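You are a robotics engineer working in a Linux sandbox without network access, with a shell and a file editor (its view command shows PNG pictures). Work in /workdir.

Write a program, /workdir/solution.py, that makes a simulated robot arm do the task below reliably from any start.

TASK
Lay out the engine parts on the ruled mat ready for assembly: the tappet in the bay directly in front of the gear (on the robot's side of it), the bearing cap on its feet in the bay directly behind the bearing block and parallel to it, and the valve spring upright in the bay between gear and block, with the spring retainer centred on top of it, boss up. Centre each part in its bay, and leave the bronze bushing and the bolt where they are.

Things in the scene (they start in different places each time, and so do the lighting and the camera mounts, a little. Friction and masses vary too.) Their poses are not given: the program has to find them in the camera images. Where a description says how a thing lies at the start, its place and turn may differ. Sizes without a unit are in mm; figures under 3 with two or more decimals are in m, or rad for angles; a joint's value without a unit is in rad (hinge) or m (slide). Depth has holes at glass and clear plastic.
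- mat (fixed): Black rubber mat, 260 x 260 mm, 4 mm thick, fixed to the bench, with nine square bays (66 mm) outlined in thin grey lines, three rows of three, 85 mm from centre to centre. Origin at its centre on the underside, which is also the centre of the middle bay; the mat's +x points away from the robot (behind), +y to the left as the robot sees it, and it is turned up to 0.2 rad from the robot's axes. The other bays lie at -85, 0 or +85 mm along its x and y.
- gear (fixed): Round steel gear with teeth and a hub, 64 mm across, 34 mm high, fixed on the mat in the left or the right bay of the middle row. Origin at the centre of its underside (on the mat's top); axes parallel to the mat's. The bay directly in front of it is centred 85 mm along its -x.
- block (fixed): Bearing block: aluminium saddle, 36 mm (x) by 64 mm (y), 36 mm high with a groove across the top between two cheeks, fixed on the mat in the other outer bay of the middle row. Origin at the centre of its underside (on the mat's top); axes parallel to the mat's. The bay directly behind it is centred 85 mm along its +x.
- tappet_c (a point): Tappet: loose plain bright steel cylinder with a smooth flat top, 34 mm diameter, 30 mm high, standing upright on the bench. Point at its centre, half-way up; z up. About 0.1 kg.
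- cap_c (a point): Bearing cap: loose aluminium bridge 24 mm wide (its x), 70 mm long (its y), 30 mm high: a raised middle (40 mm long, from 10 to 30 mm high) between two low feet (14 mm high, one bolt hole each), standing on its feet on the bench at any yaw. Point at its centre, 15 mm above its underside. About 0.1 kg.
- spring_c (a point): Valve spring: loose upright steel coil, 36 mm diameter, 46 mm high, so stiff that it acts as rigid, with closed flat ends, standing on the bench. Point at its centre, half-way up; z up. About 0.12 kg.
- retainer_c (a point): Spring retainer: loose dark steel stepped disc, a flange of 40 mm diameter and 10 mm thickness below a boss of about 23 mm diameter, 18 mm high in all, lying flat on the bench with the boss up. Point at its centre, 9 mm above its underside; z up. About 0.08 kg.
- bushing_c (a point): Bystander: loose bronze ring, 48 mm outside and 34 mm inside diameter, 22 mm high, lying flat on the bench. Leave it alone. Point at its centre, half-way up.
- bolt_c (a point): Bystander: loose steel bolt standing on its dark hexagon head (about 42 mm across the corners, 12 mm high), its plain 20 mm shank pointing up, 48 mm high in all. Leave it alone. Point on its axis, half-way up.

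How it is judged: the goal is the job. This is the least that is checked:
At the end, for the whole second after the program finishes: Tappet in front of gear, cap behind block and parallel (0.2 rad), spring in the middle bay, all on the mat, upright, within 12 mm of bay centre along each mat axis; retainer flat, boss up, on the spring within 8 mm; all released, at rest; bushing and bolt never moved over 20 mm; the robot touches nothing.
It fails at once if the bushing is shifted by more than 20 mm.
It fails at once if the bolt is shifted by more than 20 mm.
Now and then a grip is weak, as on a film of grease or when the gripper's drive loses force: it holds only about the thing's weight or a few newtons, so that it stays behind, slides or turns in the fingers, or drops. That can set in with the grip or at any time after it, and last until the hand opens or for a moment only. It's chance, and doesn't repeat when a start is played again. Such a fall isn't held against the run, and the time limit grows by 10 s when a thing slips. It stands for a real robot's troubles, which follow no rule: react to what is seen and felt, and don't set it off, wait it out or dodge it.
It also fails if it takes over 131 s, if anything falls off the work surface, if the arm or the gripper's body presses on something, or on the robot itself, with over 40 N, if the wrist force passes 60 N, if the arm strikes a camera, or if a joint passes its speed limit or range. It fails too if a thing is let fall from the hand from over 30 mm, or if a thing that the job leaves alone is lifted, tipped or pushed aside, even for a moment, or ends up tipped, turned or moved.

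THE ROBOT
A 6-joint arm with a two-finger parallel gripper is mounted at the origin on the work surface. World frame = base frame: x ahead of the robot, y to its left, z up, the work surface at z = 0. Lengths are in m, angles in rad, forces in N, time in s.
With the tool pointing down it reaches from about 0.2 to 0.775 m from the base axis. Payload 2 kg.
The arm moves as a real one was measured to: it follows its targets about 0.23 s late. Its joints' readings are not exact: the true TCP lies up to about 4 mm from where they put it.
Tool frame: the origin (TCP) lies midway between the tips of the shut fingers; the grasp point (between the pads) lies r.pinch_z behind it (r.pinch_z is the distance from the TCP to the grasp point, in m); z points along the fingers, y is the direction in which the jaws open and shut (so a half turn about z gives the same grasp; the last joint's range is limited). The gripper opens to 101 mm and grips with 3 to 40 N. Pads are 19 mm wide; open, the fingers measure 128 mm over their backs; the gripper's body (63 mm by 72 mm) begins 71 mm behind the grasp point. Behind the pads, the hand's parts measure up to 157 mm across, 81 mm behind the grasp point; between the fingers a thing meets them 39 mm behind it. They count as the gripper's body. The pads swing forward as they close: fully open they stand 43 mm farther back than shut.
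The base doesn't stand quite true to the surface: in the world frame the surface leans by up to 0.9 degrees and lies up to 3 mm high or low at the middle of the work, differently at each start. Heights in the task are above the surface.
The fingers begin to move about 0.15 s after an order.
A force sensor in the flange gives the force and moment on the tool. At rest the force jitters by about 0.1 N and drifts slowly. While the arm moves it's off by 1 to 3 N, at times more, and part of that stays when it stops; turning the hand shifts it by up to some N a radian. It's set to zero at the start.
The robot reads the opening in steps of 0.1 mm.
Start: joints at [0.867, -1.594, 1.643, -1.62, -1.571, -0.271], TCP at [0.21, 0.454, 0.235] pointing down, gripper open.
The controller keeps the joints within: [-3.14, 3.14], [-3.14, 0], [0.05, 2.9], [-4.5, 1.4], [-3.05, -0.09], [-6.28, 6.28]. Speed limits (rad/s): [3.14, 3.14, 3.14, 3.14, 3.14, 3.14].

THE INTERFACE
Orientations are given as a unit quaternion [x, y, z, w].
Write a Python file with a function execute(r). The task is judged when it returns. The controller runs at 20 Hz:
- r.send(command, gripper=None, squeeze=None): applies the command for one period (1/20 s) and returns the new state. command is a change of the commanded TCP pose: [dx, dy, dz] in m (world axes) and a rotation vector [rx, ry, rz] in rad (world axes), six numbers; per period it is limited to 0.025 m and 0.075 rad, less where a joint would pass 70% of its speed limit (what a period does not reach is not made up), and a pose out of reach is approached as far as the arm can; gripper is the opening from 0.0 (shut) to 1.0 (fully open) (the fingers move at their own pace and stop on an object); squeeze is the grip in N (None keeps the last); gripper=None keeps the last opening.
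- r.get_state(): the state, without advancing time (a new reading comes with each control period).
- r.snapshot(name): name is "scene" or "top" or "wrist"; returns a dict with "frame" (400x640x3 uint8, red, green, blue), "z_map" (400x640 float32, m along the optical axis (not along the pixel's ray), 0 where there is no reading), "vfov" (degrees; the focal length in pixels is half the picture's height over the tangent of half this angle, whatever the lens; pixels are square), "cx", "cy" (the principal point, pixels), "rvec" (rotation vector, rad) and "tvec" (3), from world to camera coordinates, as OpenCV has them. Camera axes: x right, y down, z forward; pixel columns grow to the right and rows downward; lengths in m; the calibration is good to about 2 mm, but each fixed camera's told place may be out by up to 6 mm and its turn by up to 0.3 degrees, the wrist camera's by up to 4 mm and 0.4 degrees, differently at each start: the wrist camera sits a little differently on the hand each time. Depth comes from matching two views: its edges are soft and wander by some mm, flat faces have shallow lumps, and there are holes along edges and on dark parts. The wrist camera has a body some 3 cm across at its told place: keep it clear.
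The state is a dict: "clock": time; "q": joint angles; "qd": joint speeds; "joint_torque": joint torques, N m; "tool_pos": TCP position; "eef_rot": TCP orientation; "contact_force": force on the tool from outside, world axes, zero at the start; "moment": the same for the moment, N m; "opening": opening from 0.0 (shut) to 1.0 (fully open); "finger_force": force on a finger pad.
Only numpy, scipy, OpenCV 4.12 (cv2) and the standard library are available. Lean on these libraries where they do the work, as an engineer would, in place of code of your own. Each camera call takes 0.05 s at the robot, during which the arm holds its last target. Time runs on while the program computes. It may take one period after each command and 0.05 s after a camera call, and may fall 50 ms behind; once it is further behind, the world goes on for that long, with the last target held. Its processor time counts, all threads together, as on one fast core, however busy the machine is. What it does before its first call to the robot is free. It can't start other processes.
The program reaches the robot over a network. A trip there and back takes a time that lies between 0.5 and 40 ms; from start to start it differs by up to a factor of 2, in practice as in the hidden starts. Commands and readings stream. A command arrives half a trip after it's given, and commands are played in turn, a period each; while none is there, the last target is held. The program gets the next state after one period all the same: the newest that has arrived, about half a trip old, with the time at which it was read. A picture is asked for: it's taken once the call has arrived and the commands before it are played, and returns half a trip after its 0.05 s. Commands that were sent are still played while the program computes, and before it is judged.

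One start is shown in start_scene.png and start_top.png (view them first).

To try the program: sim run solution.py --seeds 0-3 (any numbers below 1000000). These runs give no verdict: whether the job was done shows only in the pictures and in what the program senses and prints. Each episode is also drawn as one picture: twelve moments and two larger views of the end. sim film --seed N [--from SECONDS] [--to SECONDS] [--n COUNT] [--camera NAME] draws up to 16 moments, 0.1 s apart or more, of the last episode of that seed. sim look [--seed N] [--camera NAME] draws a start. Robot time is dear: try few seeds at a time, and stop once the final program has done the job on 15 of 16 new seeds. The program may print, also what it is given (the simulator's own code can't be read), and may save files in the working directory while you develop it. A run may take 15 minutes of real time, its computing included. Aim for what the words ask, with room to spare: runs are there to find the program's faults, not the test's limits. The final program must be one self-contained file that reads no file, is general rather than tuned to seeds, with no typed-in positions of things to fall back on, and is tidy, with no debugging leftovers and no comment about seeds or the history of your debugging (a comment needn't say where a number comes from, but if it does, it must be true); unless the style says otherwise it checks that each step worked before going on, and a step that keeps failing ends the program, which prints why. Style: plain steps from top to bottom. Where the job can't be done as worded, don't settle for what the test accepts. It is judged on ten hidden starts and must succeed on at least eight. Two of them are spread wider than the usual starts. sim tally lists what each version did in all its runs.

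View /workdir/start_scene.png

View /workdir/start_top.png

```bash
cd /workdir; ls -la; sim --help; sim run --help; sim look --help; sim film --help; python3 -V; nproc
```

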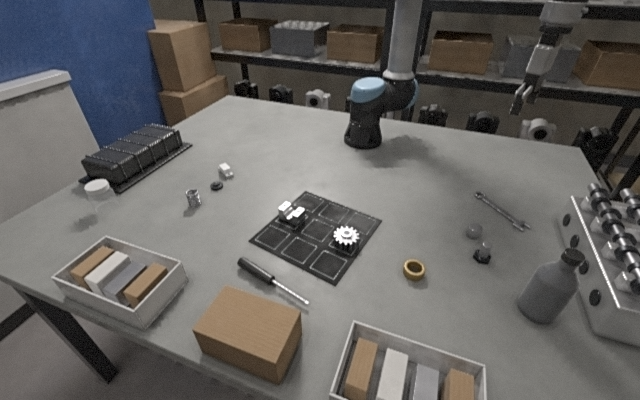

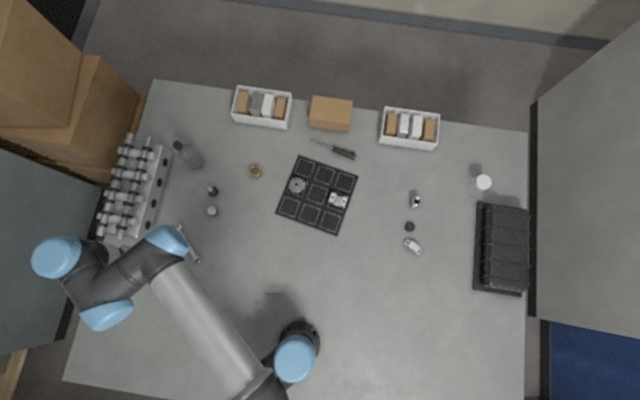

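```text
total 684
drwxr-xr-x  3 agent agent   4096 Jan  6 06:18 .
drwxr-xr-x 23 root  root    4096 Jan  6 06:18 ..
drwxr-xr-x  2 agent agent   4096 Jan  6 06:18 pics
-rw-r--r--  1 agent agent 374198 Jan  1  1970 start_scene.png
-rw-r--r--  1 agent agent 307824 Jan  1  1970 start_top.png
usage: sim [-h] {run,look,film,tally} ...

positional arguments:
  {run,look,film,tally}

options:
  -h, --help            show this help message and exit
usage: sim run [-h] [--seeds SEEDS] [--film] program

positional arguments:
  program

options:
  -h, --help     show this help message and exit
  --seeds SEEDS
  --film
usage: sim look [-h] [--seed SEED] [--camera CAMERA]

options:
  -h, --help       show this help message and exit
  --seed SEED
  --camera CAMERA
usage: sim film [-h] [--seed SEED] [--from START] [--to STOP] [--n N]
                [--camera CAMERA]

options:
  -h, --help       show this help message and exit
  --seed SEED
  --from START
  --to STOP
  --n N
  --camera CAMERA
Python 3.13.15
4
```

```bash
cd /workdir; for s in 1 2 3 4 5 6; do sim look --seed $s --camera top; done; sim look --seed 1 --camera wrist; ls pics
mkdir -p d; cat > probe.py <<'E'
import numpy as np, pickle, time
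from scipy.spatial.transform import Rotation as R
def execute(r):
    s=r.get_state(); print(s, r.pinch_z, [a for a in dir(r) if not a.startswith('_')])
    out={}
    for n in ('scene','top','wrist'):
        out[n]=r.snapshot(n); print(n,{k:v for k,v in out[n].items() if k not in('frame','z_map')})
    out['s']=s
    tag=str(int(out['top']['frame'].sum())%10000)
    pickle.dump(out,open('d/p_%s.pkl'%tag,'wb')); print(tag)
E
sim run probe.py --seeds 0
```

```text
picture: /workdir/pics/look_1.png
picture: /workdir/pics/look_2.png
picture: /workdir/pics/look_3.png
picture: /workdir/pics/look_4.png
picture: /workdir/pics/look_5.png
picture: /workdir/pics/look_6.png
picture: /workdir/pics/look_7.png
look_1.png
look_2.png
look_3.png
look_4.png
look_5.png
look_6.png
look_7.png
seed 0: ran (1.56 s)
  peaks (forces smoothed over 0.04 s; joint_speed as a share of its limit): {'wrist_N': 0.02, 'joint_speed': 0.0}
  printed:
    {'clock': 0.0, 'q': array([ 0.8667  , -1.5939  ,  1.6434  , -1.6203  , -1.5708  , -0.271308]), 'qd': array([ 8.79337431e-04, -7.34513083e-04, -2.27645124e-03, -3.47101536e-04,
           -1.42391501e-03,  2.35930795e-06]), 'joint_torque': array([ 1.09913950e-02, -2.13825381e+01, -2.24797147e+01, -2.43289025e+00,
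           -1.93284368e-02,  1.90785879e-02]), 'tool_pos': array([0.20969466, 0.4538959 , 0.23499387]), 'eef_rot': array([8.42438031e-01, 5.38793248e-01, 2.29452847e-06, 1.21711009e-06]), 'contact_force': array([0., 0., 0.]), 'moment': array([-5.97932999e-05, -8.41310832e-04,  5.08917672e-04]), 'finger_force': 0.0, 'opening': 1.0003174603174603} 0.015 ['Unreachable', 'get_state', 'pinch_z', 'send', 'snapshot']
    scene {'vfov': 64.84642270378252, 'cx': 319.54147532390505, 'cy': 195.0907199894976, 'rvec': array([ 1.38141929,  2.05221429, -0.94725216]), 'tvec': array([ 0.17812505, -0.24479155,  1.27147592])}
    top {'vfov': 65.80497742541738, 'cx': 318.224837652218, 'cy': 206.034488152947, 'rvec': array([ 2.10828359, -2.12507607,  0.20005333]), 'tvec': array([-0.01617728,  0.48658685,  1.09768429])}
    wrist {'vfov': 56.70390096737691, 'cx': 318.67842092738226, 'cy': 193.9594466766101, 'rvec': array([-2.70850573,  0.59391783,  0.1130854 ]), 'tvec': array([0.00985675, 0.39247077, 0.59359796])}
    111
1 run
```

```bash
cd /workdir; python3 -c "
import cv2,numpy as np,pickle
from scipy.spatial.transform import Rotation as R
im=[cv2.imread(f'pics/look_{i}.png') for i in range(1,7)];print(im[0].shape)
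cv2.imwrite('m.png',np.vstack([np.hstack(im[i:i+2]) for i in (0,2,4)]))
o=pickle.load(open('d/p_111.pkl','rb'))
rows=[]
for n in ('scene','top','wrist'):
  c=o[n];Rm=R.from_rotvec(c['rvec']).as_matrix();C=-Rm.T@c['tvec'];print(n,C,Rm.T.round(3))
  f=200/np.tan(np.radians(c['vfov']/2));v,u=np.mgrid[:400,:640];z=c['z_map']
  P=np.dstack([(u-c['cx'])/f*z,(v-c['cy'])/f*z,z])@Rm+C
  h=cv2.applyColorMap(np.clip((P[...,2]+.01)/.07*255,0,255).astype('u1'),cv2.COLORMAP_JET);h[z==0]=0
  rows.append(np.hstack([c['frame'][...,::-1],h]))
T=R.from_quat(o['s']['eef_rot']).as_matrix();print(T.T@(C-o['s']['tool_pos']),T.T@Rm.T)
cv2.imwrite('m2.png',np.vstack(rows))
"
```

View /workdir/m.png

View /workdir/m2.png

```text
(400, 640, 3)
scene [1.12231327 0.24421389 0.62375872] [[-0.37   0.591 -0.717]
 [ 0.929  0.248 -0.275]
 [ 0.016 -0.768 -0.641]]
top [ 0.26532076 -0.02585429  1.17084402] [[-0.007 -0.981  0.193]
 [-1.     0.008  0.005]
 [-0.007 -0.193 -0.981]]
wrist [0.23499086 0.53334152 0.40843006] [[ 0.908 -0.389 -0.154]
 [-0.418 -0.845 -0.333]
 [-0.     0.367 -0.93 ]]
[ 0.08273048 -0.01035512 -0.17343603] [[ 1.02137071e-03 -9.30400287e-01 -3.66543671e-01]
 [ 9.99999452e-01  1.03379873e-03  1.62391328e-04]
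 [ 2.27843444e-04 -3.66543636e-01  9.30400833e-01]]
```

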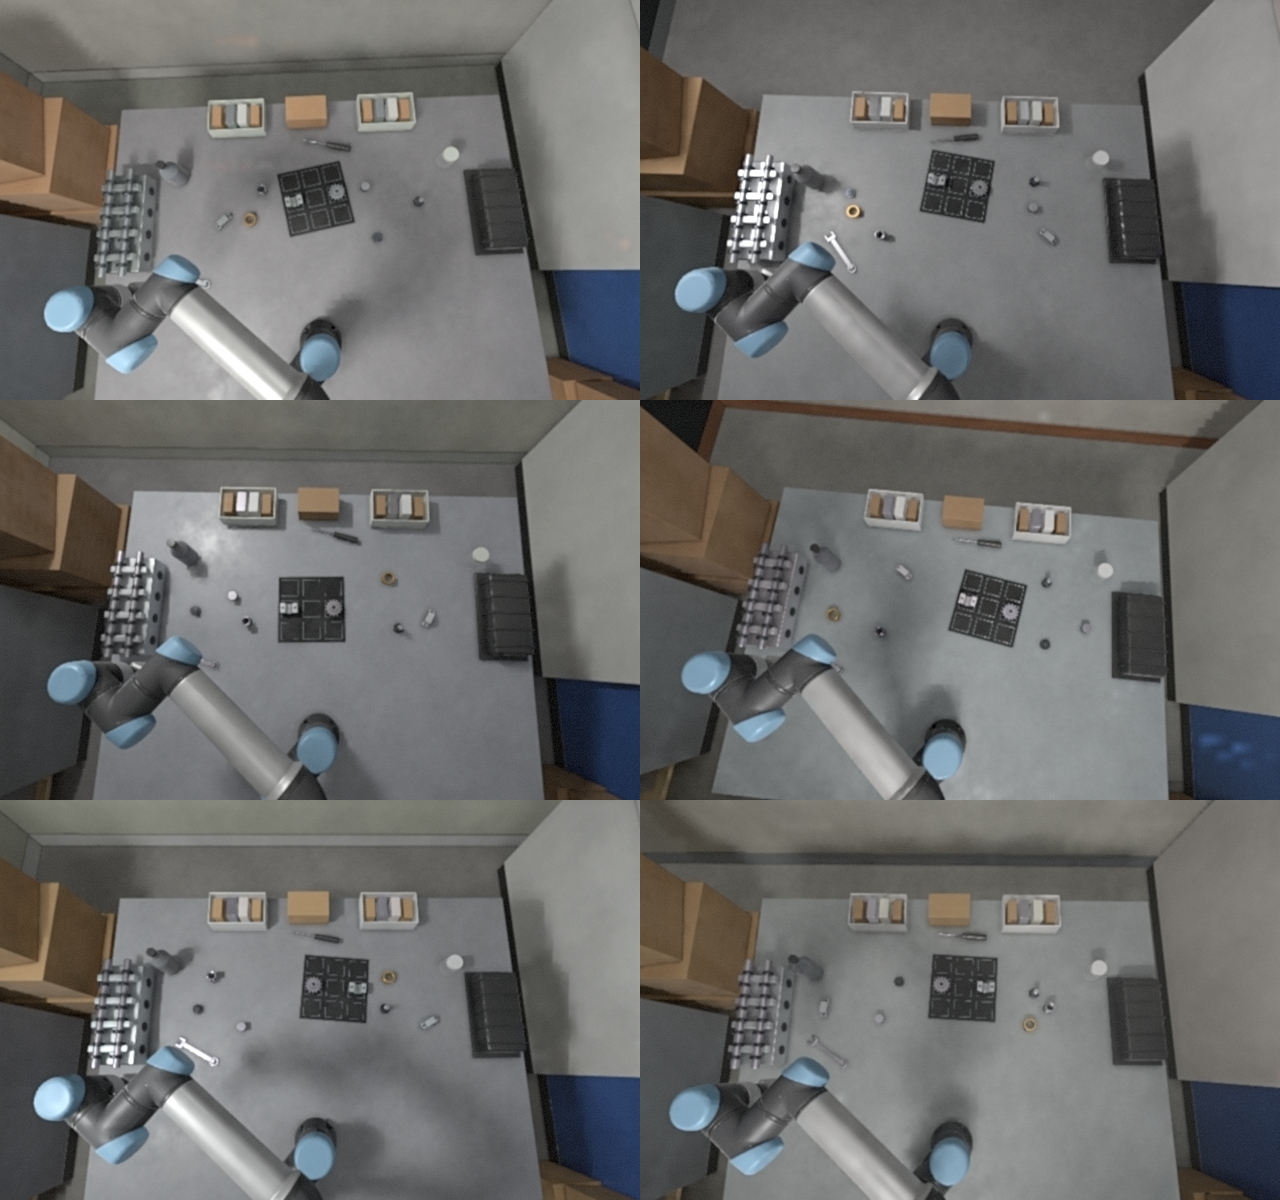

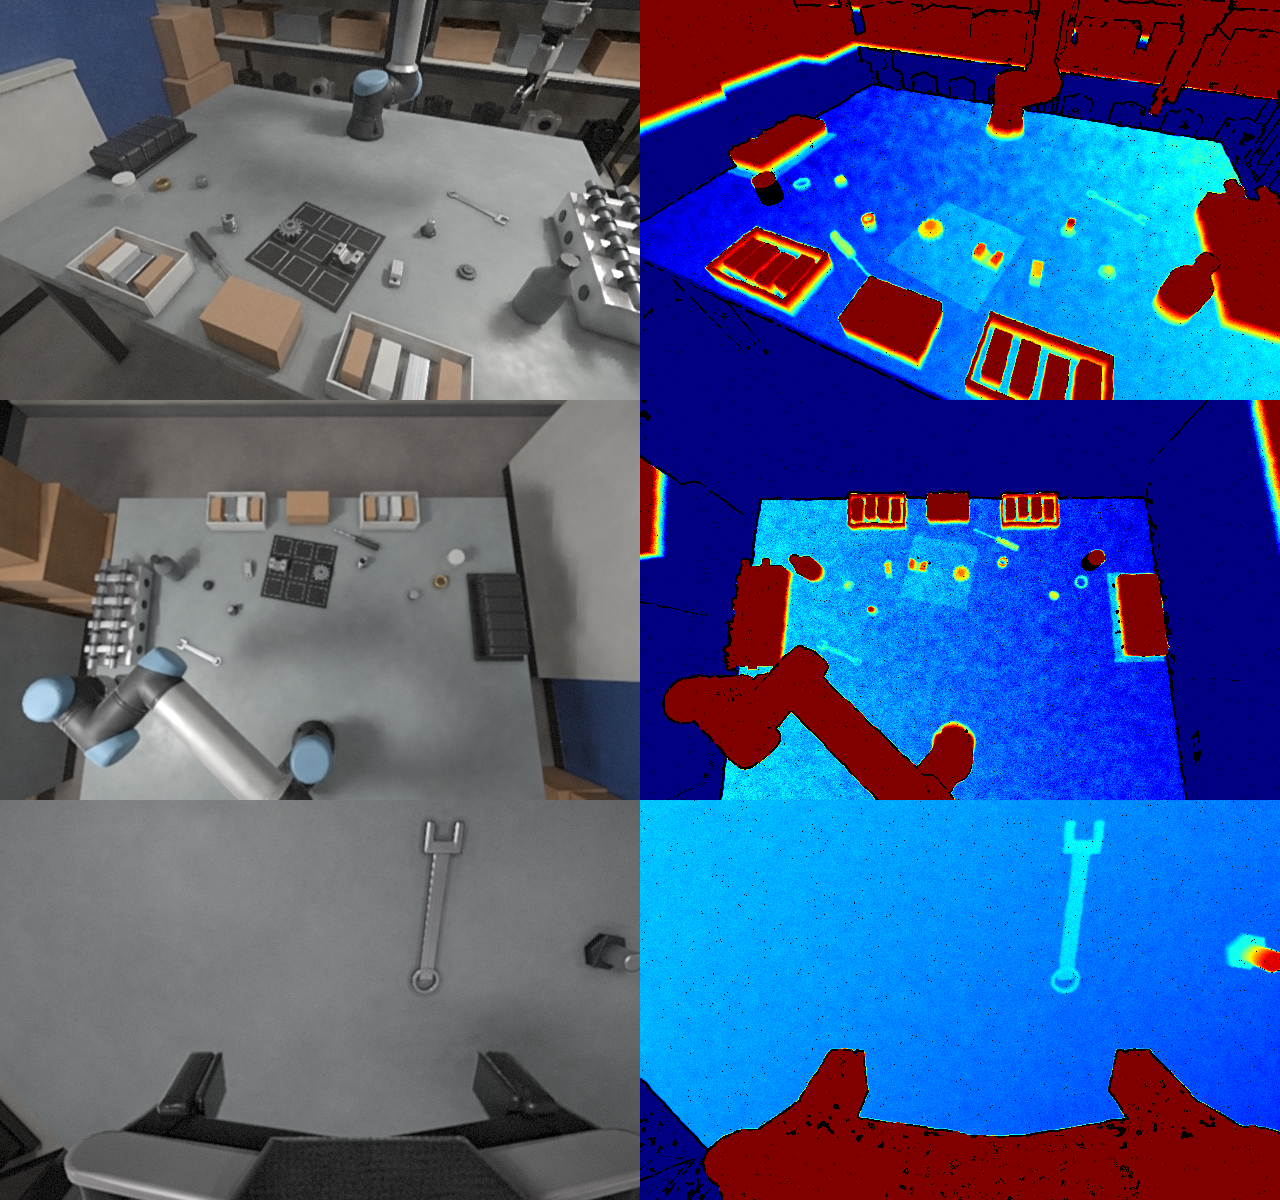

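```bash
cd /workdir; cat > probe.py <<'E'
import numpy as np, pickle, glob
def execute(r):
    out={n:[r.snapshot(n) for _ in range(3)] for n in ('top','scene')}
    out['wrist']=[r.snapshot('wrist')]
    out['s']=r.get_state()
    tag=str(int(out['top'][0]['frame'].sum())%10000)
    pickle.dump(out,open('d/s_%s.pkl'%tag,'wb')); print(tag,out['s']['clock'])
E
sim run probe.py --seeds 1-8 | grep -v peaks
cat > probe2.py <<'E'
import numpy as np, pickle
from scipy.spatial.transform import Rotation as R
def execute(r):
    s=r.get_state(); cp=s['tool_pos'].copy(); cR=R.from_quat(s['eef_rot']); log=[]; pics=[]
    def send(c,**k):
        s=r.send(c,**k); log.append((cp.copy(),s)); return s
    def go(p,yaw,v=.3,wait=10):
        nonlocal cp,cR
        Rt=R.from_euler('z',yaw)*R.from_euler('x',np.pi); d=np.array(p)-cp; w=(Rt*cR.inv()).as_rotvec()
        n=int(max(np.linalg.norm(d)/v,np.linalg.norm(w)/.9,.2)*20*1.5)+1
        t=np.linspace(0,1,n+1);t=t*t*(3-2*t)
        for k in np.diff(t):
            cp=cp+d*k; send(np.r_[d*k,w*k])
        cR=Rt
        for _ in range(wait): send(np.zeros(6))
    def snap(tag): pics.append((tag,r.snapshot('wrist'),r.get_state()))
    go([.56,.03,.2],0); snap('mat')
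    go([.56,.03,.2],np.pi/2); snap('mat')
    go([.56,.03,.2],-np.pi/2); snap('mat')
    go([.57,.22,.09],0); snap('a')
    go([.48,.33,.09],0); snap('a')
    go([.6,-.2,.09],0); snap('a')
    go([.5,-.42,.09],0); snap('a')
    go([.33,-.15,.09],0)
    for g in (1,.8,.6,.5,.4,.3,.2,0):
        for _ in range(12): s=send(np.zeros(6),gripper=g)
        snap('g')
    go([.33,-.15,.015],0); snap('low')
    f0=r.get_state()['contact_force']
    for _ in range(120):
        cp=cp+[0,0,-.0004]; s=send([0,0,-.0004,0,0,0])
        if s['contact_force'][2]-f0[2]>4: break
    for _ in range(10): send(np.zeros(6))
    snap('touch')
    go([.33,-.15,.09],0)
    pickle.dump((log,pics),open('d/probe2.pkl','wb'))
E
sim run probe2.py --seeds 0
```

```text
seed 1: ran (1.93 s)
  printed:
    267 0.6167
seed 2: ran (1.89 s)
  printed:
    5824 0.575
seed 3: ran (1.82 s)
  printed:
    8176 0.5083
seed 4: ran (1.92 s)
  printed:
    227 0.6083
seed 5: ran (2.0 s, 0.12 s of it while the program computed)
  printed:
    1999 0.6833
seed 6: ran (1.92 s)
  printed:
    5856 0.6083
seed 7: ran (1.93 s)
  printed:
    5686 0.6167
seed 8: ran (1.9 s)
  printed:
    9074 0.5833
8 run
seed 0: stopped at 32.72 s: the force at the wrist passed 60 N (32.72 s)
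  peaks (forces smoothed over 0.04 s; joint_speed as a share of its limit): {'wrist_N': 61.01, 'joint_speed': 0.28}
seed 0 drawn, picture: /workdir/pics/film_10_0.png
1 run
```

View /workdir/pics/film_10_0.png

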